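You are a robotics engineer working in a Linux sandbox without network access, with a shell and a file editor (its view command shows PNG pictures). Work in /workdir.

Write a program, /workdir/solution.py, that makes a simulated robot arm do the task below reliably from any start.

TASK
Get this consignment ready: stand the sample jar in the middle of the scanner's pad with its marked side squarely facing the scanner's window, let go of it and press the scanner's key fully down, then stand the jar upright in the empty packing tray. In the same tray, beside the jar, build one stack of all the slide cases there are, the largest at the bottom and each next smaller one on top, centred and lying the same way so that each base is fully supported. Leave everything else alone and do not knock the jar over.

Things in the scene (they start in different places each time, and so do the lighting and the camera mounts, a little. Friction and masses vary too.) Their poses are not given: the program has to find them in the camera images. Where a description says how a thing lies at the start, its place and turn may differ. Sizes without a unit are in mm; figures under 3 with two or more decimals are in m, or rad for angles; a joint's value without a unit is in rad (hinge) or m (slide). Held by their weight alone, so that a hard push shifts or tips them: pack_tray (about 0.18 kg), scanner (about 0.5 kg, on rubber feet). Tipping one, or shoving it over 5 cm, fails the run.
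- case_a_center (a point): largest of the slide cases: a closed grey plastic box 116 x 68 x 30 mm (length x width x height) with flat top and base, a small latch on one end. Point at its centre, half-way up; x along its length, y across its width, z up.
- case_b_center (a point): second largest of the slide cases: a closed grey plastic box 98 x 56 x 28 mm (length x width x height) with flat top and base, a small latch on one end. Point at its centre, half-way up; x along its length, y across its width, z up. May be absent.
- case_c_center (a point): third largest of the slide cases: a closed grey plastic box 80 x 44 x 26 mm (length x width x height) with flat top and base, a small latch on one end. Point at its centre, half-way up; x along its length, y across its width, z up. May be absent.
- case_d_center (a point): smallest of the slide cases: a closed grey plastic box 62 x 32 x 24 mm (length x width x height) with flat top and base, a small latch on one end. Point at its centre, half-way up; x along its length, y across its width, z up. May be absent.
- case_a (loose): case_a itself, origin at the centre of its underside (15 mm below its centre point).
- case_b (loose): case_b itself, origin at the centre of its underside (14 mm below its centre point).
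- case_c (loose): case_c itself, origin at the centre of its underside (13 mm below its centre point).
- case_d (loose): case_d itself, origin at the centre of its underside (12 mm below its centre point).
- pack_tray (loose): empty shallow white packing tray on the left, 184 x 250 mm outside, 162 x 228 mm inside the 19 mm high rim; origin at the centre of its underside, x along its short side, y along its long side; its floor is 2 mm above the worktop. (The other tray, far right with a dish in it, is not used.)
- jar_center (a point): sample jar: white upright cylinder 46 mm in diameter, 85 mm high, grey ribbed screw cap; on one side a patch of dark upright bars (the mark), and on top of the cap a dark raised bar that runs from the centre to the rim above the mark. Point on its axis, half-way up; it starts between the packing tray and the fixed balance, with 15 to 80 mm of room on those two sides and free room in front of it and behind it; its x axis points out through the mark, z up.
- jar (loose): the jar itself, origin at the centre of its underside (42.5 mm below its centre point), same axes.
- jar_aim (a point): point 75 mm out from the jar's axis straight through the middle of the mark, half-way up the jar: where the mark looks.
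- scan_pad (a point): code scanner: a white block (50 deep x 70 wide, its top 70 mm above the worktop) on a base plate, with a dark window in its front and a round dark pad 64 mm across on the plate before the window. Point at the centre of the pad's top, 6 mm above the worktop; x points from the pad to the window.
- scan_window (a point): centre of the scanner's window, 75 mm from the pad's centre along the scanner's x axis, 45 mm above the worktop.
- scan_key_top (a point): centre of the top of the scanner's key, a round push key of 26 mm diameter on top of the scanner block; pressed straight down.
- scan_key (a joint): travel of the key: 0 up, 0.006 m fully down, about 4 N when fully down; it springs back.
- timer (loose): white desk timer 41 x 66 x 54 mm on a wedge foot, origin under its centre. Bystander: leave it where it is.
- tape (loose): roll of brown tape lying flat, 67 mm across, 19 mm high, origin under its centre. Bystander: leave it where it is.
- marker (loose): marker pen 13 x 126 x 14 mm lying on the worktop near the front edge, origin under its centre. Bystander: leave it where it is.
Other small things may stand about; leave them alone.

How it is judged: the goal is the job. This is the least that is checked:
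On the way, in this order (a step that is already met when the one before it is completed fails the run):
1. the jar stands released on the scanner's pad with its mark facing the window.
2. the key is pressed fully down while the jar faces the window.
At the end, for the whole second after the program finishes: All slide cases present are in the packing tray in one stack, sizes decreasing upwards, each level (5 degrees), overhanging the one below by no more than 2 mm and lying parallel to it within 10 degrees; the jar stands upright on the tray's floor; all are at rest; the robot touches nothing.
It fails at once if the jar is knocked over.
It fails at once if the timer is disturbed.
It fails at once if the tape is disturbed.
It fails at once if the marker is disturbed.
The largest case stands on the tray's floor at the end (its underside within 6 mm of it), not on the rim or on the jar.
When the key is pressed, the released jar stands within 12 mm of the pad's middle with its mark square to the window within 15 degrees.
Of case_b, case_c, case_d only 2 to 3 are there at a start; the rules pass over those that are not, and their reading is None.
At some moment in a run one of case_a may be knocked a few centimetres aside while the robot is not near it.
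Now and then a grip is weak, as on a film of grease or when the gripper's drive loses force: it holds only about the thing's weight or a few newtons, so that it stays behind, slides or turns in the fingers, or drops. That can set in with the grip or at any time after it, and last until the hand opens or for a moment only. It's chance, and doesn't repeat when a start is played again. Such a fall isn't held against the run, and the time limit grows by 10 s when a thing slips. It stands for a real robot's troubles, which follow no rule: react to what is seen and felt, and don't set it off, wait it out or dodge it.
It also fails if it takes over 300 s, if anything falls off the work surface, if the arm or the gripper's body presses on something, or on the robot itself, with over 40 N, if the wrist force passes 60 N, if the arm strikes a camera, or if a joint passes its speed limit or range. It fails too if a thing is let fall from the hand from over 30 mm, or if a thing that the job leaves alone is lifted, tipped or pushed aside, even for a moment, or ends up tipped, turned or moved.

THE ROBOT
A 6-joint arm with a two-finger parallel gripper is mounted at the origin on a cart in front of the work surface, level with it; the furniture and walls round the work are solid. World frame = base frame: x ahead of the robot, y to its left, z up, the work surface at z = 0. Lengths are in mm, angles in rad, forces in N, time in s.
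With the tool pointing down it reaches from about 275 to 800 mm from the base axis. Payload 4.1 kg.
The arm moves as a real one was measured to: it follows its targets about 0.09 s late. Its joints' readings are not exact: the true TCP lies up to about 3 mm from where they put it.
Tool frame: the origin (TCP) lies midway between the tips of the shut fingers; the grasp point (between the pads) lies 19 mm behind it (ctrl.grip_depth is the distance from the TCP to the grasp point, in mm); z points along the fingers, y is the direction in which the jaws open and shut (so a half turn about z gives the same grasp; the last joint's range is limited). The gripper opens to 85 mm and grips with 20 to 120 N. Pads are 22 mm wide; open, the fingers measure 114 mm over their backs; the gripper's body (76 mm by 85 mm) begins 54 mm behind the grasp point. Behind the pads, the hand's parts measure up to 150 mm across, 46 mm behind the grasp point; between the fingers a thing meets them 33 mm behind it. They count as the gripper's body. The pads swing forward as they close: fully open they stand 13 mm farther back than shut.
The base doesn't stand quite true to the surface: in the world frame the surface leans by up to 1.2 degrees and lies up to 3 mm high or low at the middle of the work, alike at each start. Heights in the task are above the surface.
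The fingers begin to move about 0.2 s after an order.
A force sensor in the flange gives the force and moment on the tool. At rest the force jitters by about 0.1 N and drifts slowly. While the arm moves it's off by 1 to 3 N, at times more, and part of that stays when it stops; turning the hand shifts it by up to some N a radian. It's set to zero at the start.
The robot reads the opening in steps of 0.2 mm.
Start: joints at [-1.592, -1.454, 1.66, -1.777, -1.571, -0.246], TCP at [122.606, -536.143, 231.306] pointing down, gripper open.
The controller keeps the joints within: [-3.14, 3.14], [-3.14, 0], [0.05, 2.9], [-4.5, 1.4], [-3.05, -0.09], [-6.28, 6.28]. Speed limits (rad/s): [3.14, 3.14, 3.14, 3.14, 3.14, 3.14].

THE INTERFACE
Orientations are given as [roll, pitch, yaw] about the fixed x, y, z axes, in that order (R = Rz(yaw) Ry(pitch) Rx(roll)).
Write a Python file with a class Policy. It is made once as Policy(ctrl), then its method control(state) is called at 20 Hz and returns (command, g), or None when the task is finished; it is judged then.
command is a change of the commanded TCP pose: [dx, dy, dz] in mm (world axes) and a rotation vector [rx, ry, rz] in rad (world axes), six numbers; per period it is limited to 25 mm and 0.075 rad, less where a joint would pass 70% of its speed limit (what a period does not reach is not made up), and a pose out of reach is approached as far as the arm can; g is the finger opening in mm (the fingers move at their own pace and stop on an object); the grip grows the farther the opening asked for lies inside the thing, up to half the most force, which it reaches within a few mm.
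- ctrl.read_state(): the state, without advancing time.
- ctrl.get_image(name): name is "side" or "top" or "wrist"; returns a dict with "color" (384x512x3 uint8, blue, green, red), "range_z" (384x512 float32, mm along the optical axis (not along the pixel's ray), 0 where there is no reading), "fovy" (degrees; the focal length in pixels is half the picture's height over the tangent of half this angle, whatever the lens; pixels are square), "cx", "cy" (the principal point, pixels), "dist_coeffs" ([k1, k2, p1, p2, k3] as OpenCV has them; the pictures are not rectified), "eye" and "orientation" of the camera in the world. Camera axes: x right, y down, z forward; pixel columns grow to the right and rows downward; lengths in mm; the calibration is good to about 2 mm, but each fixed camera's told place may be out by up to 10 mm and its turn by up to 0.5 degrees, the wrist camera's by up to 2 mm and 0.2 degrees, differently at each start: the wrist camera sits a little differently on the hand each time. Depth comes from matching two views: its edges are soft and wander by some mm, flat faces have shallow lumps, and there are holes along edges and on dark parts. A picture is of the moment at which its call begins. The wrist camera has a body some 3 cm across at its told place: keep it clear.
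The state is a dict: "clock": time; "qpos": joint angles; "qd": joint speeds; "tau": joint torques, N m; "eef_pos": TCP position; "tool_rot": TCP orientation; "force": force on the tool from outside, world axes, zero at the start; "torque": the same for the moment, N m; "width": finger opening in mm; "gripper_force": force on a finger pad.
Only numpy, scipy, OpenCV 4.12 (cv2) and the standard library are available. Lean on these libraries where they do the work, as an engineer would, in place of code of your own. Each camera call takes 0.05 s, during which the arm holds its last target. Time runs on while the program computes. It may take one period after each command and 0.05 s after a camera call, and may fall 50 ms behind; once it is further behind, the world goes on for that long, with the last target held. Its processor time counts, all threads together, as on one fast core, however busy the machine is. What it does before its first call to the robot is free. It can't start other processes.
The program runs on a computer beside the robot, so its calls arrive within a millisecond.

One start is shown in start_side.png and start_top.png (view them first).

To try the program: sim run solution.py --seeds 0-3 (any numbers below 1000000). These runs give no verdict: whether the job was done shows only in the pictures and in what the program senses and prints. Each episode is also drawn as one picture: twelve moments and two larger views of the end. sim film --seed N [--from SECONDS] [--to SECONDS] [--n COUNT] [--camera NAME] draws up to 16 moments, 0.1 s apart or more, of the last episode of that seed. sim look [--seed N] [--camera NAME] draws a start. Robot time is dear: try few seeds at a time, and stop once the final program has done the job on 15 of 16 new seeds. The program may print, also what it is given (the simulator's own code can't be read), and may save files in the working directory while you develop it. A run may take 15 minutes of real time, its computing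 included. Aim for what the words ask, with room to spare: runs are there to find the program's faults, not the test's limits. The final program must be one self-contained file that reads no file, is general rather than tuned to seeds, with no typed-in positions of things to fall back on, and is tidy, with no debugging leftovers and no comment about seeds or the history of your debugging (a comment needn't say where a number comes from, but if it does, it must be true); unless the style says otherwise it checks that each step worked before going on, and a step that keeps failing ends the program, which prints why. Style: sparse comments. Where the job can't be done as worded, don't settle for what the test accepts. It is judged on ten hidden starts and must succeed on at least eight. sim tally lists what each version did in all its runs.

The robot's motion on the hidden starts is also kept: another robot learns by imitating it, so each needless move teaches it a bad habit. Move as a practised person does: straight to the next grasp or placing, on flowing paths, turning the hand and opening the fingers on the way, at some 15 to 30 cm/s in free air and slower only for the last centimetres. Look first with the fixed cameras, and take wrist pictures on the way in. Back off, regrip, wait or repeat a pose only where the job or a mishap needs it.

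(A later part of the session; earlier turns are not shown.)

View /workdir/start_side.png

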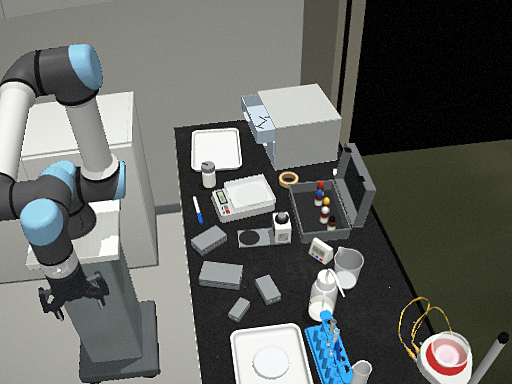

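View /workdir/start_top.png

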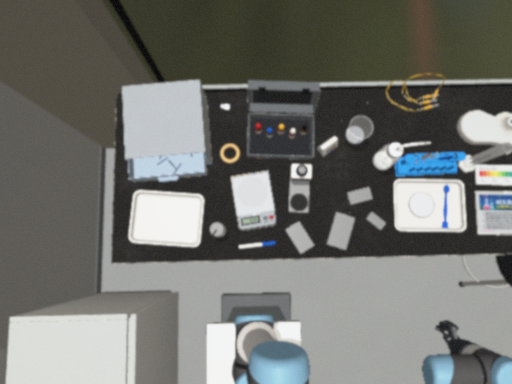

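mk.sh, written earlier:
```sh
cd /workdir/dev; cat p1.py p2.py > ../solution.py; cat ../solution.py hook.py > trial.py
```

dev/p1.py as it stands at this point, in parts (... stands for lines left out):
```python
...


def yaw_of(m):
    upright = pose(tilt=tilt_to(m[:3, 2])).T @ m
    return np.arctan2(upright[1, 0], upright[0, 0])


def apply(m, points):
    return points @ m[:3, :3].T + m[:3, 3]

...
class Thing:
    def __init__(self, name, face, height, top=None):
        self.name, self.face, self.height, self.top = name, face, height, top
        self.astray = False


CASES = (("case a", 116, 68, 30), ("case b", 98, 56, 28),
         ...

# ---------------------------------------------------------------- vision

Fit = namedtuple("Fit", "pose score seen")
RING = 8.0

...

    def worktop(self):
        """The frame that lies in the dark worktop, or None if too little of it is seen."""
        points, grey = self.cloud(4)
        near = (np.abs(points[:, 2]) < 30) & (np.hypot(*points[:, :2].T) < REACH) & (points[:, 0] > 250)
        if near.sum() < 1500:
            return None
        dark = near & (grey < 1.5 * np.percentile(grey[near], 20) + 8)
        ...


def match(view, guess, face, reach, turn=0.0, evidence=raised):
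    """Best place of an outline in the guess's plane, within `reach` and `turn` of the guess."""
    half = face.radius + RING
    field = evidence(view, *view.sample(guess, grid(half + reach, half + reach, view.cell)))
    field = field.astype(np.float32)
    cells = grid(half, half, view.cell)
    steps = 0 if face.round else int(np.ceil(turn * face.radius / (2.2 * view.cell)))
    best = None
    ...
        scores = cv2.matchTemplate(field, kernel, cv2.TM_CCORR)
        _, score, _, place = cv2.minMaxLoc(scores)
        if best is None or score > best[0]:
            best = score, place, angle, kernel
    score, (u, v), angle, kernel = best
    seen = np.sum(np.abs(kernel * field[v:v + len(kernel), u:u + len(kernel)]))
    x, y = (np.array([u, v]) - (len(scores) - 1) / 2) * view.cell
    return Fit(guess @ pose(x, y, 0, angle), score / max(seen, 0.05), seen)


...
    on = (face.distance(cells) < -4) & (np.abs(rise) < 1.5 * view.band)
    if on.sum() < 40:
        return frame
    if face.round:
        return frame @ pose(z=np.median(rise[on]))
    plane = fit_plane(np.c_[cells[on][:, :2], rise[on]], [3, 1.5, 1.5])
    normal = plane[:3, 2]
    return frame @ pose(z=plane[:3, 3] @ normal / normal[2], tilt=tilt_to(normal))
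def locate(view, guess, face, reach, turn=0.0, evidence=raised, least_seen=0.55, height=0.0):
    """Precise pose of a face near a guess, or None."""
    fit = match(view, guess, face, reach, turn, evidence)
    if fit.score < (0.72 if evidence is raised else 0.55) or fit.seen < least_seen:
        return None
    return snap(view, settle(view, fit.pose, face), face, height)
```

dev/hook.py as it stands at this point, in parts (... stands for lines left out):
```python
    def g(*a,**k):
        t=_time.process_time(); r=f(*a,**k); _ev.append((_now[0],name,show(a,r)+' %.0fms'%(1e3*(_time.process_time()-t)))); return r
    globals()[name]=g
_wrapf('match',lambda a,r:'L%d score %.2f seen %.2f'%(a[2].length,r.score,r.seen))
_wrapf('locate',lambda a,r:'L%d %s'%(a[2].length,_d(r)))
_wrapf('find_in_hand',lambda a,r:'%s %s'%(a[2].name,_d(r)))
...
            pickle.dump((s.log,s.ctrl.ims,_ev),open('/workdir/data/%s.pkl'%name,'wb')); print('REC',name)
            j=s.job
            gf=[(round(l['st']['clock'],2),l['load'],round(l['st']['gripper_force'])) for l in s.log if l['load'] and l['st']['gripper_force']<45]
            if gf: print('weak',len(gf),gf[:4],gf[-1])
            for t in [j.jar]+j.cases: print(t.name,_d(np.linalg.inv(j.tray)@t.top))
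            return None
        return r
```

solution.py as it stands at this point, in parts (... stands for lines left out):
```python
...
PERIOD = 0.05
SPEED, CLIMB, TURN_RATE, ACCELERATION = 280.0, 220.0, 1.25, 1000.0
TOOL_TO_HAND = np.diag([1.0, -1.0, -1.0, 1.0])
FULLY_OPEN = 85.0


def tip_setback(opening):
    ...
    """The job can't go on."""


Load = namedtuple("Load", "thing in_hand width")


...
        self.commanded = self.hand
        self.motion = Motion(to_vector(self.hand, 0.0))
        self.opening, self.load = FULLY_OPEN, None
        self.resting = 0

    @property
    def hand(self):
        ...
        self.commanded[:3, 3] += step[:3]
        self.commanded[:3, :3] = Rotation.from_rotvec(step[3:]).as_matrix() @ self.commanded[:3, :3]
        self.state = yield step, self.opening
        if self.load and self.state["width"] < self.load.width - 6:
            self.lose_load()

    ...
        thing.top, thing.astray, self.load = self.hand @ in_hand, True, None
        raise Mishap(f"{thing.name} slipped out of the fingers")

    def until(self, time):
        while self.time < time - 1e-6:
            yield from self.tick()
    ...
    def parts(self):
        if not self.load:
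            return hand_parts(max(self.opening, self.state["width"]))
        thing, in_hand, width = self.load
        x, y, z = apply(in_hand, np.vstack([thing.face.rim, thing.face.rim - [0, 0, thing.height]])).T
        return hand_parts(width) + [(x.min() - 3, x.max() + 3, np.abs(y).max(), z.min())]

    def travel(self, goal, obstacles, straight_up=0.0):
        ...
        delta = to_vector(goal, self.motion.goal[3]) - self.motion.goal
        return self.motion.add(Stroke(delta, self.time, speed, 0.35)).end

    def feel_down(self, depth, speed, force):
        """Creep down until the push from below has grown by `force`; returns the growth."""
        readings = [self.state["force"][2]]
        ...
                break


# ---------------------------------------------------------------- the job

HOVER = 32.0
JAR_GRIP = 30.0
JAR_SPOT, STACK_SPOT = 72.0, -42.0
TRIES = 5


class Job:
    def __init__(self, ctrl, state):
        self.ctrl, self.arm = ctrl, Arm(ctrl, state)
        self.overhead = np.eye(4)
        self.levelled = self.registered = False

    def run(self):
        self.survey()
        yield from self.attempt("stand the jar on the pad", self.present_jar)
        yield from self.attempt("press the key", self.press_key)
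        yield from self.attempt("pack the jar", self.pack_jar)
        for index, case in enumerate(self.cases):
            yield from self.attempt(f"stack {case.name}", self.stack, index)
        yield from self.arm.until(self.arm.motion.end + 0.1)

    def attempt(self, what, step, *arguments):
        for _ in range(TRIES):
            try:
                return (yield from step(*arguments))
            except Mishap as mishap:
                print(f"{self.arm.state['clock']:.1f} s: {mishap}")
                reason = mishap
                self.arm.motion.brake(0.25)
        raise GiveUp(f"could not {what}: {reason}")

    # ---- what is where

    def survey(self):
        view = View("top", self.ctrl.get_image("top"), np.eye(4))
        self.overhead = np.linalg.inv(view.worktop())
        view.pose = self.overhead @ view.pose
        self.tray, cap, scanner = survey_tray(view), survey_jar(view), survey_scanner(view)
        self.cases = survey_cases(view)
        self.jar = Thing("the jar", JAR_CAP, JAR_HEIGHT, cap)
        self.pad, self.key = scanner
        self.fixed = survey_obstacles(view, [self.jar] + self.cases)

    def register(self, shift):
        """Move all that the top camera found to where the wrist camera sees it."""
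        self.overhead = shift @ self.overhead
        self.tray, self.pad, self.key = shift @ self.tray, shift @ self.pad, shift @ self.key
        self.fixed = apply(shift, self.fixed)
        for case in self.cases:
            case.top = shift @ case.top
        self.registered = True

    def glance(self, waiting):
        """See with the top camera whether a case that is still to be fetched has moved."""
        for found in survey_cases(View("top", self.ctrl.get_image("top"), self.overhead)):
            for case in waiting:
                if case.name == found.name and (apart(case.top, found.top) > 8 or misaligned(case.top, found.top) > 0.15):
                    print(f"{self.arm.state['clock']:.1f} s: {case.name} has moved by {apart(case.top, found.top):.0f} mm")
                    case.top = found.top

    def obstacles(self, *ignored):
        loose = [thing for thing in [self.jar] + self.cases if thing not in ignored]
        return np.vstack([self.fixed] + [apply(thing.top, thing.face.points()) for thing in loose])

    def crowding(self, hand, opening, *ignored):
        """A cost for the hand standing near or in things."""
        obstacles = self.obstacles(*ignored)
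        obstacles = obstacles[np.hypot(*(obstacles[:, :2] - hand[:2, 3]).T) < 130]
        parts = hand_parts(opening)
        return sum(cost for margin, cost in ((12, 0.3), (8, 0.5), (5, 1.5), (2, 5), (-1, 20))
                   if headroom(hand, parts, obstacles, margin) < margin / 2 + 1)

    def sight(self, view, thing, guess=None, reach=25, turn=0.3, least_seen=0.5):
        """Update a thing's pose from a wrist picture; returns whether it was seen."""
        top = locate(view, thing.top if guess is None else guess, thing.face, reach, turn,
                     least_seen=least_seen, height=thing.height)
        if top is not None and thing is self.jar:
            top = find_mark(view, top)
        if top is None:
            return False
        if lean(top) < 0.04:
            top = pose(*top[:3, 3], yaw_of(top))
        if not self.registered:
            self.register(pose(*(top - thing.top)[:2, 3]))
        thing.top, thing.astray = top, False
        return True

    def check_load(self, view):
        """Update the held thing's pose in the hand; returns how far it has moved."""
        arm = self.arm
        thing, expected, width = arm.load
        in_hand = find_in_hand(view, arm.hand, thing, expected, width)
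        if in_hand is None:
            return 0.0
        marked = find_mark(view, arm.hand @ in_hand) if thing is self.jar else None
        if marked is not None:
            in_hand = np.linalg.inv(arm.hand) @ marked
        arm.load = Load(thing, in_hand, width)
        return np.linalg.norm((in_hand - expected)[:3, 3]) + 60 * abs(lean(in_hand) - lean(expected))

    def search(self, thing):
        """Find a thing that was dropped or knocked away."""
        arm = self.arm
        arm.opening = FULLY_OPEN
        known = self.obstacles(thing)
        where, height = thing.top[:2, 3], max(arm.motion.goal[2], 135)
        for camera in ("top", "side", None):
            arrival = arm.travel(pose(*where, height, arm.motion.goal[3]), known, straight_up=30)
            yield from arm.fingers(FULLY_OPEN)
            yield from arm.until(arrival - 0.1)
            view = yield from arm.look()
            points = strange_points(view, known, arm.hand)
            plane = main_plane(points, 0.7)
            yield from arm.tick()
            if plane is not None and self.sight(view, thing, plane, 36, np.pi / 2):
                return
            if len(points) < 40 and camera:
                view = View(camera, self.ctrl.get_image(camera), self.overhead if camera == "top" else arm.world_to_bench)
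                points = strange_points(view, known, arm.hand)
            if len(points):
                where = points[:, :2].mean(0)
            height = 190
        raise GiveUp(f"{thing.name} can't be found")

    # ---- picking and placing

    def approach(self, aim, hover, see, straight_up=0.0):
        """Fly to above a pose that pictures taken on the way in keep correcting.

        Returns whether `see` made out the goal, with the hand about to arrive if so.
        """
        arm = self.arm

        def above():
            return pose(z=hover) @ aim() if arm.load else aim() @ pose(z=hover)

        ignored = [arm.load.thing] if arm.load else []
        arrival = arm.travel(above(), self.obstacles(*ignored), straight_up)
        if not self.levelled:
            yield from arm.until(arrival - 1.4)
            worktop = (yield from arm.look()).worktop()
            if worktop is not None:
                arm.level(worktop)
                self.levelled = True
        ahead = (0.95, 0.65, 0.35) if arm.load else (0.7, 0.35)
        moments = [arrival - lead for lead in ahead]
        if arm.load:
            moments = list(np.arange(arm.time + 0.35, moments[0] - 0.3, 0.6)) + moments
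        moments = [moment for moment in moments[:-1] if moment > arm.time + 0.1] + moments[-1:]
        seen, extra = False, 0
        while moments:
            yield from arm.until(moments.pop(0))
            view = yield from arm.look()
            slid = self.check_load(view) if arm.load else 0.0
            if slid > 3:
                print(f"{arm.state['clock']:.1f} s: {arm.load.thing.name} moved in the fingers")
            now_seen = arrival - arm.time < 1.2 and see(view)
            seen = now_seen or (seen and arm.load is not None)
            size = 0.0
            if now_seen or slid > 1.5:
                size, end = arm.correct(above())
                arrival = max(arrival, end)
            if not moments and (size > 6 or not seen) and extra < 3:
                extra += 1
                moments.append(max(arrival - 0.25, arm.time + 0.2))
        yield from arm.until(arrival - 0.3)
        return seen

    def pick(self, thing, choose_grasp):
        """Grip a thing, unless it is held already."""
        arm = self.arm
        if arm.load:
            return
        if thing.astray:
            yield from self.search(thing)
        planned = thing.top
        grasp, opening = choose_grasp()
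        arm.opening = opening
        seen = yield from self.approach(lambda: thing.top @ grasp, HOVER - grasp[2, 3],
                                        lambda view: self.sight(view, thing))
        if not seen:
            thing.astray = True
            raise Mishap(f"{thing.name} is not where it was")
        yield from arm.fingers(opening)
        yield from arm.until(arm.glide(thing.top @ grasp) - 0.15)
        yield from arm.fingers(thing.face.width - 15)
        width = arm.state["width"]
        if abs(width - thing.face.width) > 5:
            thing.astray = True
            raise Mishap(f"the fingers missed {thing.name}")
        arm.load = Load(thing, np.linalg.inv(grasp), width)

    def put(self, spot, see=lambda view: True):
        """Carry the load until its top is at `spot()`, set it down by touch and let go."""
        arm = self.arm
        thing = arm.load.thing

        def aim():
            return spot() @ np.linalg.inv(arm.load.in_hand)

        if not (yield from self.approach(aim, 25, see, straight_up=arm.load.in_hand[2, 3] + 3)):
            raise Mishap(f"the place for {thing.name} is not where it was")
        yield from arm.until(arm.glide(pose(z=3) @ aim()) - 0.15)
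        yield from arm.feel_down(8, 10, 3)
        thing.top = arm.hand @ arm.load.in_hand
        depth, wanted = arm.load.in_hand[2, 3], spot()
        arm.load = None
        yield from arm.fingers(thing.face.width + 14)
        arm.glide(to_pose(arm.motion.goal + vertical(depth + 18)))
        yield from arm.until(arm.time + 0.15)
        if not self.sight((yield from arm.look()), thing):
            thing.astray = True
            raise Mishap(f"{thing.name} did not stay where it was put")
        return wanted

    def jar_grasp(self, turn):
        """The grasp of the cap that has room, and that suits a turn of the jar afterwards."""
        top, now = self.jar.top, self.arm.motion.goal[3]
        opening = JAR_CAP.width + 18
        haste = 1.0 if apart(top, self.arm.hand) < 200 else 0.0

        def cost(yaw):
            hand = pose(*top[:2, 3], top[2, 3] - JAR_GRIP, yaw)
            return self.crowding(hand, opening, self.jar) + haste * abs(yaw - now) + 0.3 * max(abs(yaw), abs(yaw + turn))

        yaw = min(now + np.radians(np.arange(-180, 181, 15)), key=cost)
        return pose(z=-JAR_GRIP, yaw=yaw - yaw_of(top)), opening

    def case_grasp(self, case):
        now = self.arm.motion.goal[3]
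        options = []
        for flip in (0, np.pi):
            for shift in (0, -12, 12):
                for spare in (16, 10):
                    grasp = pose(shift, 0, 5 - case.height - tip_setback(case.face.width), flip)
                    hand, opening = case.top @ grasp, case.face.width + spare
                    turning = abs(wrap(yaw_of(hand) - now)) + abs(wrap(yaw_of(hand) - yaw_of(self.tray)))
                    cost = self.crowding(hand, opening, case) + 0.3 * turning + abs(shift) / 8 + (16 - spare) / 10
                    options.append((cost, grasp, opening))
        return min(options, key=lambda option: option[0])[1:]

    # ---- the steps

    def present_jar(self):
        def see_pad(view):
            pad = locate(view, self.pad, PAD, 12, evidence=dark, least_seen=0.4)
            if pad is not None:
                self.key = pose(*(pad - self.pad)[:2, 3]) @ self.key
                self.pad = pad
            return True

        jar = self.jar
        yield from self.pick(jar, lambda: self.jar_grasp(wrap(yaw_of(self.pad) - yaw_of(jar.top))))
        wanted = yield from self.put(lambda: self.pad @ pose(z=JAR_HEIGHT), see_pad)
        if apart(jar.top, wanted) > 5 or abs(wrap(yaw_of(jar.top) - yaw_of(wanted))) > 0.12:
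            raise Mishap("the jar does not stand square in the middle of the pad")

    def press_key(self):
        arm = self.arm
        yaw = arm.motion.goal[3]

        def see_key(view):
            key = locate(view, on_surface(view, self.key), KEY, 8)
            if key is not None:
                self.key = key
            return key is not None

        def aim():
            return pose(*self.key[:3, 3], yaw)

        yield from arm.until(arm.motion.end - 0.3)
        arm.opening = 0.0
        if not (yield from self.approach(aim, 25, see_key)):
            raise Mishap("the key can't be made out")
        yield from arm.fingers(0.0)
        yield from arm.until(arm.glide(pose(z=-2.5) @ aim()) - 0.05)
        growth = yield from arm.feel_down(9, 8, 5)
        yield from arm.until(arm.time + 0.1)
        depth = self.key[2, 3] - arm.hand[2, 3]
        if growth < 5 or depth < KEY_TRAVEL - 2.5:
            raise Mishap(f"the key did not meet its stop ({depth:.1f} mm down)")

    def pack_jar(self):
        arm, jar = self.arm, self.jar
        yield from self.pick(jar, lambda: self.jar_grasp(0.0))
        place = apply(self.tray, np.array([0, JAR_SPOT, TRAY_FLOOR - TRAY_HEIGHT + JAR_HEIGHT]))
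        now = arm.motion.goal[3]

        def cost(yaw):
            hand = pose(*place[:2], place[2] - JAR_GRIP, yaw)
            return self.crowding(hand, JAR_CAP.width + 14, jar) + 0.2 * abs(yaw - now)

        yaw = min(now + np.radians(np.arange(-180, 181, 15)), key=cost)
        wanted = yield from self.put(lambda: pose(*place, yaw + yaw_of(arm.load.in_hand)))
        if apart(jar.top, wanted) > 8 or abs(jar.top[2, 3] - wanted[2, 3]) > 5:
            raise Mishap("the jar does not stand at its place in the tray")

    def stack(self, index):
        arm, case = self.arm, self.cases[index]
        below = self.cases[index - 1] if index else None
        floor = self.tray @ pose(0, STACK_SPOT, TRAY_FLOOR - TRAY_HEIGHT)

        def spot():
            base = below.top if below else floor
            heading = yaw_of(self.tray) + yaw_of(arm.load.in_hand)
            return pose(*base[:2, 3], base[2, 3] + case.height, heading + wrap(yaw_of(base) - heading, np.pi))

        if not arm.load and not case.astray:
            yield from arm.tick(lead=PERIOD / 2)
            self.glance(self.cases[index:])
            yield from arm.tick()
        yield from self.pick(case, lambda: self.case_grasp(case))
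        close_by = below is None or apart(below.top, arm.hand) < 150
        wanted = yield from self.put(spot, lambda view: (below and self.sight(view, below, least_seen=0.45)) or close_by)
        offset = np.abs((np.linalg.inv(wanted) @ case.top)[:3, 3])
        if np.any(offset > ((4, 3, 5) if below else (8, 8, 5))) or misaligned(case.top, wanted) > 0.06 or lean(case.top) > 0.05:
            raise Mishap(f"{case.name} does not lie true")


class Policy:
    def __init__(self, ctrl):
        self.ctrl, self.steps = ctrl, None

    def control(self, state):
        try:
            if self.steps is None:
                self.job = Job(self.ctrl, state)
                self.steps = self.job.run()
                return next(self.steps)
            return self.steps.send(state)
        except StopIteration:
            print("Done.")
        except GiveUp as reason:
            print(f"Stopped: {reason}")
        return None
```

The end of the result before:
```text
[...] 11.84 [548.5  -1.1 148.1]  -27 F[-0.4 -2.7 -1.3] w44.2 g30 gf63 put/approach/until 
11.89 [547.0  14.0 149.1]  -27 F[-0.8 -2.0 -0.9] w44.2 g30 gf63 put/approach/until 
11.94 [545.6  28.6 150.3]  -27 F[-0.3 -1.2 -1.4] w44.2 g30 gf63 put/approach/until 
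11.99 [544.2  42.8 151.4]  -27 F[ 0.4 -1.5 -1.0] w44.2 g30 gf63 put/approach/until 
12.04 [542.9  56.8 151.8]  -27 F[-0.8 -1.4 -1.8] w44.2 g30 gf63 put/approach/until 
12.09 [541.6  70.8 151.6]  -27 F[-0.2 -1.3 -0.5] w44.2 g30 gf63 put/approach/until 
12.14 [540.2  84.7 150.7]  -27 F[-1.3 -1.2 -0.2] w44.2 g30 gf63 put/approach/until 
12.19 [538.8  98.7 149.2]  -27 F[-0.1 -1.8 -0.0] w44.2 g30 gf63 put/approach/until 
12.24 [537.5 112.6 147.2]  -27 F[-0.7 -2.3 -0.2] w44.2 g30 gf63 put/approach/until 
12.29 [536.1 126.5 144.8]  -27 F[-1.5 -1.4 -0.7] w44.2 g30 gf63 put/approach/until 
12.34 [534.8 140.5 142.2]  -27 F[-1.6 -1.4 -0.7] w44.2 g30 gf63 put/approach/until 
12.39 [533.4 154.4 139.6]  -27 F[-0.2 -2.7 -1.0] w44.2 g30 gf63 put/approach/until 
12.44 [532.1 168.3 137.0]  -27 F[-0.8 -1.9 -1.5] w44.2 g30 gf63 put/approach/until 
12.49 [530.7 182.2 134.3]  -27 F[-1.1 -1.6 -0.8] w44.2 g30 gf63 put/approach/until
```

```bash
cd /workdir/dev; python3 - <<'E'
s=open('p1.py').read()
s=s.replace('Fit = namedtuple("Fit", "pose score seen")','Fit = namedtuple("Fit", "pose score fill seen")')
s=s.replace('''            best = score, place, angle, kernel
    score, (u, v), angle, kernel = best
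    seen = np.sum(np.abs(kernel * field[v:v + len(kernel), u:u + len(kernel)]))
''','''            best = score, place, angle, kernel, distance
    score, (u, v), angle, kernel, distance = best
    covered = field[v:v + len(kernel), u:u + len(kernel)]
    seen = np.sum(np.abs(kernel * covered))
    core = covered[distance < -1.5 * view.cell]
''').replace("score / max(seen, 0.05), seen)","score / max(seen, 0.05), core.sum() / max(np.abs(core).sum(), 1), seen)")
s=s.replace('''within `reach` and `turn` of the guess."""''','''within `reach` and `turn` of the guess.

    `score` is the agreement inside it and in a ring round it, `fill` that in its core alone
    (both -1 to 1), and `seen` the share of it that was not hidden.
    """''')
s=s.replace("if fit.score < (0.72 if evidence is raised else 0.55) or fit.seen < least_seen:","if fit.score < 0.6 or fit.fill < 0.85 or fit.seen < least_seen:")
s=s.replace('''    if face.round:
        return frame @ pose(z=np.median(rise[on]))
''','').replace("rise[on]], [3, 1.5, 1.5])","rise[on]], [3, 1.5, 1.0, 1.0])")
s=s.replace("points, grey = self.cloud(4)","points, grey = self.cloud(3)").replace("near.sum() < 1500","near.sum() < 1000")
s=s.replace('''def apply(''','''def upright(m):
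    return pose(*m[:3, 3], yaw_of(m))


def apply(''').replace("""    upright = pose(tilt=tilt_to(m[:3, 2])).T @ m
    return np.arctan2(upright[1, 0], upright[0, 0])""","""    level = pose(tilt=tilt_to(m[:3, 2])).T @ m
    return np.arctan2(level[1, 0], level[0, 0])""")
s=s.replace("        self.astray = False\n","""        self.home, self.astray = None, False

    def edges(self):
        return np.vstack([self.face.rim, self.face.rim - [0, 0, self.height]])
""")
open('p1.py','w').write(s)

s=open('p2.py').read()
s=s.replace('Load = namedtuple("Load", "thing in_hand width")','Load = namedtuple("Load", "thing in_hand width release")')
s=s.replace("        self.resting = 0\n","        self.weak_periods = self.falters = 0\n")
a=s.index("        if self.load and self.state[\"width\"] <"); b=s.index("    def until(")
s=s[:a]+'''        if self.load:
            self.watch_grip()

    def watch_grip(self):
        thing = self.load.thing
        self.weak_periods = self.weak_periods + 1 if self.state["gripper_force"] < FIRM else 0
        self.falters += self.weak_periods == 1
        if self.state["width"] < self.load.width - 4:
            thing.top, thing.astray, self.load = self.hand @ self.load.in_hand, True, None
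            raise Mishap(f"{thing.name} slipped out of the fingers")
        if self.weak_periods == 3 and apart(self.hand @ self.load.in_hand, thing.top) < 25:
            raise Mishap(f"the grip on {thing.name} is weak")

'''+s[b:]
s=s.replace("FULLY_OPEN = 85.0\n","FULLY_OPEN = 85.0\nFIRM = 42.0  # N on a pad; a sound grip gives about 60\n")
s=s.replace('''        thing, in_hand, width = self.load
        x, y, z = apply(in_hand, np.vstack([thing.face.rim, thing.face.rim - [0, 0, thing.height]])).T
        return hand_parts(width) +''','''        x, y, z = apply(self.load.in_hand, self.load.thing.edges()).T
        return hand_parts(self.load.width) +''')
a=s.index("    def feel_down("); b=s.index("# ---------------------------------------------------------------- the job")
s=s[:a]+'''    def sink(self, goal):
        """Lower the load to a pose; stops short and returns False if it slips or meets something."""
        end, falters, push = self.glide(goal, 0.6 * CLIMB), self.falters, self.state["force"][2]
        while self.time < end - 0.15:
            yield from self.tick()
            if self.falters != falters or self.state["force"][2] > push + 8:
                self.motion.origin, self.motion.strokes = to_vector(self.hand, self.motion.goal[3]), []
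                return False
        return True

    def feel_down(self, depth, speed, force):
        """Creep down until the push from below has grown by `force`; returns whether it did."""
        readings = [self.state["force"][2]]
        end = self.motion.add(Stroke(vertical(-depth), self.time, speed, 0.1)).end
        while self.time < end + 0.15:
            yield from self.tick()
            if self.state["force"][2] > np.median(readings) + force:
                self.motion.brake(0.02)
                return True
            readings.append(self.state["force"][2])
        return False

    def fingers(self, opening):
        """Order an opening and wait until the fingers have reached it or closed on something."""
        self.opening = opening
        start, width = self.time, self.state["width"]
        while abs(width - opening) > 2 and self.time < start + 1.5:
            yield from self.tick()
            moved, width = abs(self.state["width"] - width), self.state["width"]
            if opening < width and moved < 0.5 and (self.state["gripper_force"] > FIRM or self.time > start + 0.6):
                break

    def grip(self, thing, grasp, opening):
        """Close on a thing, and again if the grip is weak."""
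        for _ in range(3):
            yield from self.fingers(thing.face.width - 15)
            if abs(self.state["width"] - thing.face.width) > 5:
                break
            if self.state["gripper_force"] > FIRM:
                self.load, self.weak_periods = Load(thing, np.linalg.inv(grasp), self.state["width"], opening), 0
                return
            yield from self.fingers(opening)
        yield from self.fingers(opening)
        thing.astray = True
        raise Mishap(f"the fingers got no firm hold of {thing.name}")

    def hand_to_rest(self, top):
        """The hand pose that rests the load with its top at a level pose, however it hangs."""
        thing, in_hand, width, _ = self.load
        hand = top @ np.linalg.inv(in_hand)
        tilt = tilt_to(hand[:3, 2]) * min(1.0, MOST_TILT / max(lean(hand), 1e-6))
        hand = pose(yaw=yaw_of(hand), tilt=tilt)
        tips = np.array([[x, y * width / 2, tip_setback(width) - 1] for x in (-11, 11) for y in (-1, 1)])
        lowest = apply(hand, np.vstack([apply(in_hand, thing.edges()), tips]))[:, 2].min()
        middle = apply(hand @ in_hand, np.array([0, 0, -thing.height / 2]))
        return pose(*(top[:2, 3] - middle[:2]), top[2, 3] - thing.height - lowest) @ hand


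'''+s[b:]
s=s.replace("FULLY_OPEN = 85.0\n","FULLY_OPEN, MOST_TILT = 85.0, 0.5\n")
a=s.index("# ---------------------------------------------------------------- the job"); b=s.index("class Policy")
s=s[:a]+'''# ---------------------------------------------------------------- the job

HOVER = 32.0
JAR_GRIP = 30.0
# Places on the tray's floor, far enough apart that a knock to the stack can't reach the jar.
JAR_PLACE = pose(-38, 76, TRAY_FLOOR - TRAY_HEIGHT)
STACK_PLACE = pose(0, -44, TRAY_FLOOR - TRAY_HEIGHT)
TRIES = 6


class Job:
    def __init__(self, ctrl, state):
        self.ctrl, self.arm = ctrl, Arm(ctrl, state)
        self.levelled = self.registered = self.stack_disturbed = False

    def run(self):
        self.survey()
        yield from self.attempt("stand the jar on the pad", self.present_jar)
        yield from self.attempt("press the key", self.press_key)
        yield from self.attempt("pack the jar", self.pack_jar)
        for _ in range(4 * len(self.cases)):
            yield from self.attempt("build the stack", self.add_to_stack)
            if len(self.stack()) == len(self.cases):
                yield from self.arm.until(self.arm.motion.end + 0.1)
                return
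        raise GiveUp("the stack keeps coming out crooked")

    def attempt(self, what, step):
        for _ in range(TRIES):
            try:
                return (yield from step())
            except Mishap as mishap:
                reason = mishap
                self.note(reason)
                self.arm.motion.brake(0.25)
        raise GiveUp(f"could not {what}: {reason}")

    def note(self, text):
        print(f"{self.arm.state['clock']:.1f} s: {text}")

    # ---- what is where

    def survey(self):
        for _ in range(3):
            view = View("top", self.ctrl.get_image("top"), np.eye(4))
            worktop = view.worktop()
            if worktop is None:
                raise GiveUp("the worktop can't be made out")
            self.overhead = np.linalg.inv(worktop)
            view.pose = self.overhead @ view.pose
            self.tray, cap, scanner = survey_tray(view), survey_jar(view), survey_scanner(view)
            self.cases = survey_cases(view)
            enough = len(self.cases) >= 3 and self.cases[0].name == CASES[0][0]
            found = {"tray": self.tray, "jar": cap, "scanner": scanner, "cases": enough or None}
            missing = [name for name, place in found.items() if place is None]
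            if not missing:
                self.jar = Thing("the jar", JAR_CAP, JAR_HEIGHT, cap)
                self.pad, self.key = scanner
                self.fixed = survey_obstacles(view, [self.jar] + self.cases)
                return
        raise GiveUp(f"the top camera does not show the {', '.join(missing)}")

    def register(self, shift):
        """Move all that the top camera found to where the wrist camera sees it."""
        self.overhead = shift @ self.overhead
        self.tray, self.pad, self.key = shift @ self.tray, shift @ self.pad, shift @ self.key
        self.fixed = apply(shift, self.fixed)
        for case in self.cases:
            case.top = shift @ case.top
        self.registered = True

    def glance(self, case):
        """See with the top camera whether a case on the worktop has been moved."""
        yield from self.arm.tick(lead=PERIOD / 2)
        for found in survey_cases(View("top", self.ctrl.get_image("top"), self.overhead)):
            if found.name == case.name and (apart(case.top, found.top) > 8 or misaligned(case.top, found.top) > 0.15):
                self.note(f"{case.name} has moved by {apart(case.top, found.top):.0f} mm")
                case.top = found.top
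        yield from self.arm.tick()

    def obstacles(self, *ignored):
        held = self.arm.load and self.arm.load.thing
        loose = [thing for thing in [self.jar] + self.cases if thing not in ignored and thing is not held]
        return np.vstack([self.fixed] + [apply(thing.top, thing.face.points()) for thing in loose])

    def crowding(self, hand, opening, *ignored):
        """A cost for the hand standing near things; over 5 it may touch them."""
        obstacles = self.obstacles(*ignored)
        obstacles = obstacles[np.hypot(*(obstacles[:, :2] - hand[:2, 3]).T) < 130]
        parts = hand_parts(opening)
        return sum(cost for margin, cost in ((12, 0.3), (8, 0.5), (5, 1.5), (2, 5), (-1, 20))
                   if headroom(hand, parts, obstacles, margin) < margin / 2 + 1)

    def sight(self, view, thing, guess=None, reach=26, turn=0.3, least_seen=0.5):
        """Update a thing's pose from a wrist picture; returns whether it was seen."""
        top = locate(view, thing.top if guess is None else guess, thing.face, reach, turn,
                     least_seen=least_seen, height=thing.height)
        if top is not None and thing is self.jar:
            top = find_mark(view, top)
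        if top is None:
            return False
        if not self.registered:
            self.register(pose(*(top - thing.top)[:2, 3]))
        thing.top, thing.astray = upright(top) if lean(top) < 0.04 else top, False
        return True

    def follow(self, view, thing, least_seen=0.5):
        """Sight a thing, looking farther afield for one that may have been knocked."""
        return self.sight(view, thing, least_seen=least_seen) or (
            thing is self.cases[0] and self.sight(view, thing, reach=70, turn=0.6, least_seen=0.6))

    def check_load(self, view):
        """Update the held thing's pose in the hand; returns how far it has moved."""
        arm = self.arm
        thing, expected, width, _ = arm.load
        in_hand = find_in_hand(view, arm.hand, thing, expected, width)
        if in_hand is None:
            return 0.0
        marked = find_mark(view, arm.hand @ in_hand) if thing is self.jar else None
        if marked is not None:
            in_hand = np.linalg.inv(arm.hand) @ marked
        arm.load = arm.load._replace(in_hand=in_hand)
        moved = np.linalg.norm((in_hand - expected)[:3, 3]) + 30 * abs(lean(in_hand) - lean(expected))
        if moved > 3.5:
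            self.note(f"{thing.name} has moved in the fingers")
        return moved

    def search(self, thing):
        """Find a thing that was dropped or knocked away."""
        arm = self.arm
        opening = arm.opening = arm.opening if arm.load else FULLY_OPEN
        known = self.obstacles(thing)
        where, height = thing.top[:2, 3], max(arm.motion.goal[2], 150 if arm.load else 110)
        for camera in ("top", "side", None):
            viewpoint = pose(*where, height, arm.motion.goal[3]) @ pose(y=-110 if arm.load else 0)
            arrival = arm.travel(viewpoint, known, straight_up=20)
            if not arm.load:
                yield from arm.fingers(opening)
            yield from arm.until(arrival - 0.1)
            view = yield from arm.look()
            points = strange_points(view, known, arm.hand)
            plane = main_plane(points, 0.7)
            yield from arm.tick()
            if plane is not None and self.sight(view, thing, plane, 36, np.pi / 2):
                return
            if len(points) < 40 and camera:
                frame = self.overhead if camera == "top" else arm.world_to_bench
                points = strange_points(View(camera, self.ctrl.get_image(camera), frame), known, arm.hand)
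            if len(points):
                where = points[:, :2].mean(0)
            height = 190
        raise GiveUp(f"{thing.name} can't be found")

    # ---- picking and placing

    def approach(self, above, see, straight_up=0.0):
        """Fly to a pose that pictures taken on the way in keep correcting.

        Returns, as the hand is about to arrive, whether `see` made out the goal.
        """
        arm = self.arm
        arrival = arm.travel(above(), self.obstacles(), straight_up)
        if not self.levelled:
            yield from arm.until(arrival - 1.4)
            worktop = (yield from arm.look()).worktop()
            if worktop is not None:
                arm.level(worktop)
                self.levelled = True
        early = [arm.time + 0.35, arrival - 0.85, arrival - 0.6] if arm.load else [arrival - 0.7]
        moments = sorted(moment for moment in early if arm.time + 0.1 < moment < arrival - 0.5) + [arrival - 0.35]
        seen, extra, falters = False, 0, arm.falters
        while moments:
            while arm.time < moments[0] and arm.falters == falters:
                yield from arm.tick()
            if arm.falters == falters:
                moments.pop(0)
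            else:
                yield from arm.until(arm.time + 0.1)
            falters = arm.falters
            view = yield from arm.look()
            slid = self.check_load(view) if arm.load else 0.0
            seen_now = arrival - arm.time < 1.0 and see(view)
            seen = seen_now or (seen and arm.load is not None)
            size = 0.0
            if seen_now or slid > 1.5:
                size, end = arm.correct(above())
                arrival = max(arrival, end)
            if size > 35:
                raise Mishap("the goal has moved")
            if not moments and (size > 6 or not seen or arm.falters != falters) and extra < 2:
                extra += 1
                moments.append(max(arrival - 0.25, arm.time + 0.15))
        yield from arm.until(arrival - 0.3)
        return seen

    def pick(self, thing, choose_grasp):
        """Grip a thing, unless it is held already; one held weakly near its place is put back first."""
        arm = self.arm
        if arm.load and arm.weak_periods and apart(arm.hand, thing.top) < 120:
            origin = upright(thing.top)
            yield from self.put(lambda: origin, straight_up=False)
        if arm.load:
            return
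        if thing.astray:
            yield from self.search(thing)
        planned = thing.top
        grasp, arm.opening = choose_grasp()
        opening = arm.opening
        if not (yield from self.approach(lambda: thing.top @ pose(z=HOVER - grasp[2, 3]) @ grasp,
                                         lambda view: self.follow(view, thing))):
            thing.astray = True
            raise Mishap(f"{thing.name} is not where it was")
        if self.crowding(thing.top @ grasp, opening, thing) > (5 if apart(planned, thing.top) > 10 else 20):
            raise Mishap(f"there is no room for the fingers beside {thing.name}")
        yield from arm.fingers(opening)
        yield from arm.until(arm.glide(thing.top @ grasp) - 0.15)
        yield from arm.grip(thing, grasp, opening)
        if thing.home is None:
            thing.home = upright(thing.top)

    def put(self, spot, see=lambda view: True, straight_up=True):
        """Carry the load until its top is at `spot()`, set it down by touch, let go and look."""
        arm = self.arm
        thing = arm.load.thing

        def over(gap):
            return pose(z=gap) @ arm.hand_to_rest(spot())

        if not (yield from self.approach(lambda: over(25), see, straight_up * (arm.load.in_hand[2, 3] + 3))):
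            raise Mishap(f"the place for {thing.name} is not where it was")
        while not (yield from arm.sink(over(3))):
            self.note(f"{thing.name} slipped or touched early")
            yield from arm.until(arm.time + 0.1)
            self.check_load((yield from arm.look()))
        touched = yield from arm.feel_down(9, 12, 4.5)
        if not touched and not arm.weak_periods:
            raise Mishap(f"nothing was felt under {thing.name}")
        thing.top, load, arm.load = spot(), arm.load, None
        yield from arm.fingers(load.release)
        arm.glide(to_pose(arm.motion.goal) @ pose(z=load.in_hand[2, 3] + 18))
        yield from arm.until(arm.time + 0.15)
        view = yield from arm.look()
        if not self.sight(view, thing):
            thing.astray = True
            raise Mishap(f"{thing.name} did not stay where it was put")
        return view

    def jar_grasp(self, turn):
        """The grasp of the cap that has room, and that suits a turn of the jar afterwards."""
        top, now = self.jar.top, self.arm.motion.goal[3]
        opening = JAR_CAP.width + 18
        haste = 1.0 if apart(top, self.arm.hand) < 200 else 0.0

        def grasp(yaw):
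            return pose(z=-JAR_GRIP, yaw=yaw - yaw_of(top))

        def cost(yaw):
            turning = haste * abs(yaw - now) + 0.3 * max(abs(yaw), abs(yaw + turn))
            return turning + self.crowding(top @ grasp(yaw), opening, self.jar)

        return grasp(min(now + np.radians(np.arange(-180, 181, 15)), key=cost)), opening

    def case_grasp(self, case):
        """The grasp across a case that has room, is near its middle and needs least turning."""
        now, options = self.arm.motion.goal[3], []
        depth = case.height - 5 + tip_setback(case.face.width)
        for shift in np.array([0, -1, 1, -2, 2]) * (case.face.length / 2 - 18) / 2:
            for flip in (0, np.pi):
                for spare in (16, 9):
                    grasp, opening = pose(shift, 0, -depth, flip), case.face.width + spare
                    yaw = yaw_of(case.top @ grasp)
                    turning = abs(wrap(yaw - now)) + abs(wrap(yaw - yaw_of(self.tray)))
                    options.append((0.3 * turning + abs(shift) / 12 + (16 - spare) / 10, grasp, opening))
        best = np.inf, None, None
        for cost, grasp, opening in sorted(options, key=lambda option: option[0]):
            if cost < best[0]:
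                cost += self.crowding(case.top @ grasp, opening, case)
                best = min(best, (cost, grasp, opening), key=lambda option: option[0])
        return best[1:]

    # ---- the steps

    def present_jar(self):
        def see_pad(view):
            pad = locate(view, self.pad, PAD, 12, evidence=dark, least_seen=0.4)
            if pad is not None:
                self.key = pose(*(pad - self.pad)[:2, 3]) @ self.key
                self.pad = upright(pad)
            return True

        def turn():
            return wrap(yaw_of(self.pad) - yaw_of(self.jar.top))

        yield from self.pick(self.jar, lambda: self.jar_grasp(turn()))
        yield from self.put(lambda: self.pad @ pose(z=JAR_HEIGHT), see_pad)
        if apart(self.jar.top, self.pad) > 5 or abs(turn()) > 0.12:
            raise Mishap("the jar does not stand square in the middle of the pad")

    def press_key(self):
        arm = self.arm
        yaw = arm.motion.goal[3]

        def see_key(view):
            key = locate(view, on_surface(view, self.key), KEY, 8)
            if key is not None:
                self.key = upright(key)
            return key is not None

        def over(gap):
            return pose(*self.key[:2, 3], self.key[2, 3] + gap, yaw)

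        yield from arm.until(arm.motion.end - 0.3)
        arm.opening = 0.0
        if not (yield from self.approach(lambda: over(25), see_key)):
            raise Mishap("the key can't be made out")
        yield from arm.fingers(0.0)
        yield from arm.until(arm.glide(over(-2.5)) - 0.05)
        stopped = yield from arm.feel_down(9, 9, 5)
        yield from arm.until(arm.time + 0.1)
        depth = self.key[2, 3] - arm.hand[2, 3]
        if not stopped or depth < KEY_TRAVEL - 2.5:
            raise Mishap(f"the key did not meet its stop ({depth:.1f} mm down)")

    def pack_jar(self):
        arm, jar = self.arm, self.jar
        yield from self.pick(jar, lambda: self.jar_grasp(0.0))
        place, now = self.tray @ JAR_PLACE @ pose(z=JAR_HEIGHT), arm.motion.goal[3]

        def cost(yaw):
            hand = pose(*place[:2, 3], place[2, 3] - JAR_GRIP, yaw)
            return self.crowding(hand, arm.load.release) + 0.2 * abs(yaw - now)

        yaw = min(now + np.radians(np.arange(-180, 181, 15)), key=cost)
        yield from self.put(lambda: pose(*place[:3, 3], yaw + yaw_of(arm.load.in_hand)))
        if apart(jar.top, place) > 7 or abs(jar.top[2, 3] - place[2, 3]) > 5 or lean(jar.top) > 0.06:
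            raise Mishap("the jar does not stand at its place in the tray")

    def stack(self):
        """The cases that lie as they should in the tray, from the bottom up."""
        sound, held = [], self.arm.load and self.arm.load.thing
        for case in self.cases:
            base = sound[-1].top if sound else self.tray @ pose(z=TRAY_FLOOR - TRAY_HEIGHT)
            underside = apply(np.linalg.inv(base) @ case.top, case.face.rim - [0, 0, case.height])
            extent = np.abs(underside).max(0)
            if sound:
                allowed = case.face.length / 2 + 6, case.face.width / 2 + 4.5, 4
            else:
                allowed = TRAY_RIM.length / 2 + 6, TRAY_RIM.width / 2 + 6, 5
            if case is held or np.any(extent > allowed):
                break
            sound.append(case)
        if len(sound) == 1:
            hand = sound[0].top @ pose(yaw=np.pi * (np.cos(yaw_of(sound[0].top)) < 0))
            jar = apply(self.jar.top, JAR_CAP.points())
            if headroom(hand, hand_parts(self.cases[1].face.width + 16), jar, 4) < 3:
                return []
        return sound

    def lying_like(self, base, case):
        """The top pose of the held case when it lies on a base, parallel to it, with least turning."""
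        heading = yaw_of(self.tray) + yaw_of(self.arm.load.in_hand)
        return pose(*base[:2, 3], base[2, 3] + case.height, heading + wrap(yaw_of(base) - heading, np.pi))

    def set_aside(self, case):
        """Take a case back to the worktop, so that those under it can be put right."""
        self.note(f"setting {case.name} aside")
        yield from self.pick(case, lambda: self.case_grasp(case))
        yield from self.put(lambda: self.lying_like(case.home @ pose(z=-case.height), case))

    def add_to_stack(self):
        arm, sound = self.arm, self.stack()
        if sound and sound[-1].astray:
            yield from self.search(sound[-1])
            self.stack_disturbed, sound = True, self.stack()
        if len(sound) == len(self.cases):
            return
        case = self.cases[len(sound)]
        for other in reversed(self.cases[len(sound) + 1:]):
            if (arm.load and arm.load.thing is other) or apart(other.top, self.tray) < 120:
                return (yield from self.set_aside(other))

        def see_stack(view):
            before = sound[-1].top
            if not self.follow(view, sound[-1], least_seen=0.42):
                return close_by
            change = sound[-1].top @ np.linalg.inv(before)
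            if apart(before, sound[-1].top) > 4:
                self.note(f"the stack has moved by {apart(before, sound[-1].top):.0f} mm")
                self.stack_disturbed = True
            for lower in sound[:-1]:
                lower.top = change @ lower.top
            if self.stack() != sound:
                raise Mishap("the stack no longer lies well")
            return True

        if case.home is None:
            yield from self.glance(case)
        yield from self.pick(case, lambda: self.case_grasp(case))
        if not sound:
            yield from self.put(lambda: self.lying_like(self.tray @ STACK_PLACE, case))
            return
        close_by = apart(sound[-1].top, arm.hand) < 150
        sound[-1].astray = not close_by
        view = yield from self.put(lambda: self.lying_like(sound[-1].top, case), see_stack)
        if self.stack_disturbed:
            for lower in sound:
                yield from arm.tick()
                self.sight(view, lower, reach=16, turn=0.15, least_seen=0.3)
            self.stack_disturbed = False


'''+s[b:]
open('p2.py','w').write(s)
s=open('hook.py').read()
s=s.replace("'L%d score %.2f seen %.2f'%(a[2].length,r.score,r.seen)","'L%d score %.2f fill %.2f seen %.2f'%(a[2].length,r.score,r.fill,r.seen)")
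s=s.replace("            if gf: print('weak',len(gf),gf[:4],gf[-1])","""            if gf: print('weak',len(gf),gf[:4],gf[-1])
            print('tray',_d(j.tray),'maxcpu %.0f'%(1e3*max(l['cpu'] for l in s.log[1:])))""")
open('hook.py','w').write(s)
E
sh mk.sh; cd ..; sim run dev/trial.py --seeds 5-12 | grep -v picture
```

```text
seed 5: ran (9.15 s, 0.25 s of it while the program computed)
  peaks (forces smoothed over 0.04 s; joint_speed as a share of its limit): {'wrist_N': 3.7, 'joint_speed': 0.41}
  printed:
    3.4 s: there is no room for the fingers beside the jar
    3.5 s: there is no room for the fingers beside the jar
    3.6 s: the goal has moved
    4.7 s: the jar is not where it was
    7.2 s: the goal has moved
    7.6 s: there is no room for the fingers beside the jar
    Stopped: could not stand the jar on the pad: there is no room for the fingers beside the jar
    REC r2856961612
    tray [502.9 344.1  19.   -4.1   0. ] maxcpu 33
    the jar [ 112.9 -172.6   65.7  129.1    0. ]
    case a [  78.8 -676.8   11.    34.6    0. ]
    case b [ -29.2 -729.7    9.   117.5    0. ]
    case c [ -44.9 -550.3    7.   161.4    0. ]
seed 6: ran (38.12 s, 0.37 s of it while the program computed)
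  peaks (forces smoothed over 0.04 s; joint_speed as a share of its limit): {'wrist_N': 21.15, 'joint_speed': 0.53}
  printed:
    14.5 s: case a has moved by 41 mm
    Done.
    REC r2891798300
    tray [480.2 330.   19.   -1.7   0. ] maxcpu 69
    the jar [-37.4  76.2  67.6 -12.3   0. ]
    case a [ -1.9 -43.9  12.6 179.9   0. ]
    case b [ -1.4 -43.4  40.6 179.6   0. ]
    case d [ -0.6 -42.9  64.7  -0.4   0. ]
seed 7: ran (39.26 s, 0.36 s of it while the program computed)
  peaks (forces smoothed over 0.04 s; joint_speed as a share of its limit): {'wrist_N': 18.51, 'joint_speed': 0.52}
  printed:
    15.6 s: case a has moved by 54 mm
    Done.
    REC r2894456844
    tray [503.2 327.3  19.   -4.5   0. ] maxcpu 68
    the jar [-38.1  76.5  66.1  12.3   0. ]
    case a [ -1.4 -47.   11.7 179.2   0. ]
    case c [ -0.9 -46.6  37.5 178.6   0. ]
    case d [ -0.7 -46.5  61.3  -0.8   0. ]
seed 8: stopped at 34.95 s: the force at the wrist passed 60 N (34.95 s, 0.17 s of it while the program computed)
  peaks (forces smoothed over 0.04 s; joint_speed as a share of its limit): {'wrist_N': 60.04, 'joint_speed': 0.44}
  printed:
    32.0 s: the grip on case c is weak
seed 9: ran (45.87 s, 0.42 s of it while the program computed)
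  peaks (forces smoothed over 0.04 s; joint_speed as a share of its limit): {'wrist_N': 16.89, 'joint_speed': 0.53}
  printed:
    Done.
    REC r2943756968
    weak 20 [(13.02, 'the jar', 44), (13.07, 'the jar', 38), (13.12, 'the jar', 37), (13.17, 'the jar', 37)] (14.17, 'the jar', 37)
    tray [526.3 316.2  19.    4.    0. ] maxcpu 87
    the jar [-38.3  75.1  69.3   5.    0. ]
    case a [ -1.  -43.5  13.6   0.4   0. ]
    case b [ -0.5 -43.3  41.7  -0.2   0. ]
    case c [ -0.1 -42.6  67.9  -0.6   0. ]
    case d [  0.4 -41.5  92.1  -0.3   0. ]
seed 10: ran (46.12 s, 0.42 s of it while the program computed)
  peaks (forces smoothed over 0.04 s; joint_speed as a share of its limit): {'wrist_N': 15.28, 'joint_speed': 0.54}
  printed:
    Done.
    REC r2951079992
    weak 12 [(5.99, 'the jar', 19), (6.04, 'the jar', 16), (6.09, 'the jar', 16), (6.14, 'the jar', 16)] (6.54, 'the jar', 16)
    tray [532.8 347.1  19.   -5.8   0. ] maxcpu 80
    the jar [-37.3  76.3  67.4  -5.9   0. ]
    case a [  -2.   -46.1   12.2 -178.6    0. ]
    case b [ -1.4 -46.   40.3   1.1   0. ]
    case c [  -0.7  -45.2   66.3 -178.5    0. ]
    case d [  -0.4  -45.    90.3 -179.3    0. ]
seed 11: ran (82.58 s, 0.58 s of it while the program computed)
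  peaks (forces smoothed over 0.04 s; joint_speed as a share of its limit): {'wrist_N': 18.31, 'joint_speed': 0.59}
  printed:
    4.3 s: the grip on the jar is weak
    4.4 s: the jar slipped out of the fingers
    13.6 s: the grip on the jar is weak
    13.8 s: the jar slipped out of the fingers
    36.0 s: the stack has moved by 35 mm
    36.0 s: the stack no longer lies well
    36.0 s: setting case b aside
    53.1 s: setting case b aside
    61.2 s: case a is not where it was
    Done.
    REC r3020630366
    weak 10 [(4.19, 'the jar', 11), (4.24, 'the jar', 6), (4.29, 'the jar', 5), (4.34, 'the jar', 2)] (13.74, 'the jar', 0)
    tray [521.8 313.5  19.   -8.1   0. ] maxcpu 68
    the jar [-38.7  76.2  69.1  -4.4   0. ]
    case a [ -1.2 -44.7  13.6 179.1   0. ]
    case b [ -0.8 -44.6  41.7 179.1   0. ]
    case c [ -0.3 -43.8  68.  179.3   0. ]
seed 12: ran (43.88 s, 0.42 s of it while the program computed)
  peaks (forces smoothed over 0.04 s; joint_speed as a share of its limit): {'wrist_N': 19.19, 'joint_speed': 0.28}
  printed:
    14.3 s: case a has moved by 36 mm
    Done.
    REC r2960167446
    tray [475.5 330.6  19.   -5.8   0. ] maxcpu 78
    the jar [-37.8  76.3  67.6 -11.8   0. ]
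    case a [  -1.9  -46.8   12.7 -179.2    0. ]
    case b [  -1.4  -46.5   40.6 -179.3    0. ]
    case c [  -0.6  -45.5   66.7 -179.3    0. ]
    case d [  -0.5  -44.8   90.8 -179.1    0. ]
8 run
```

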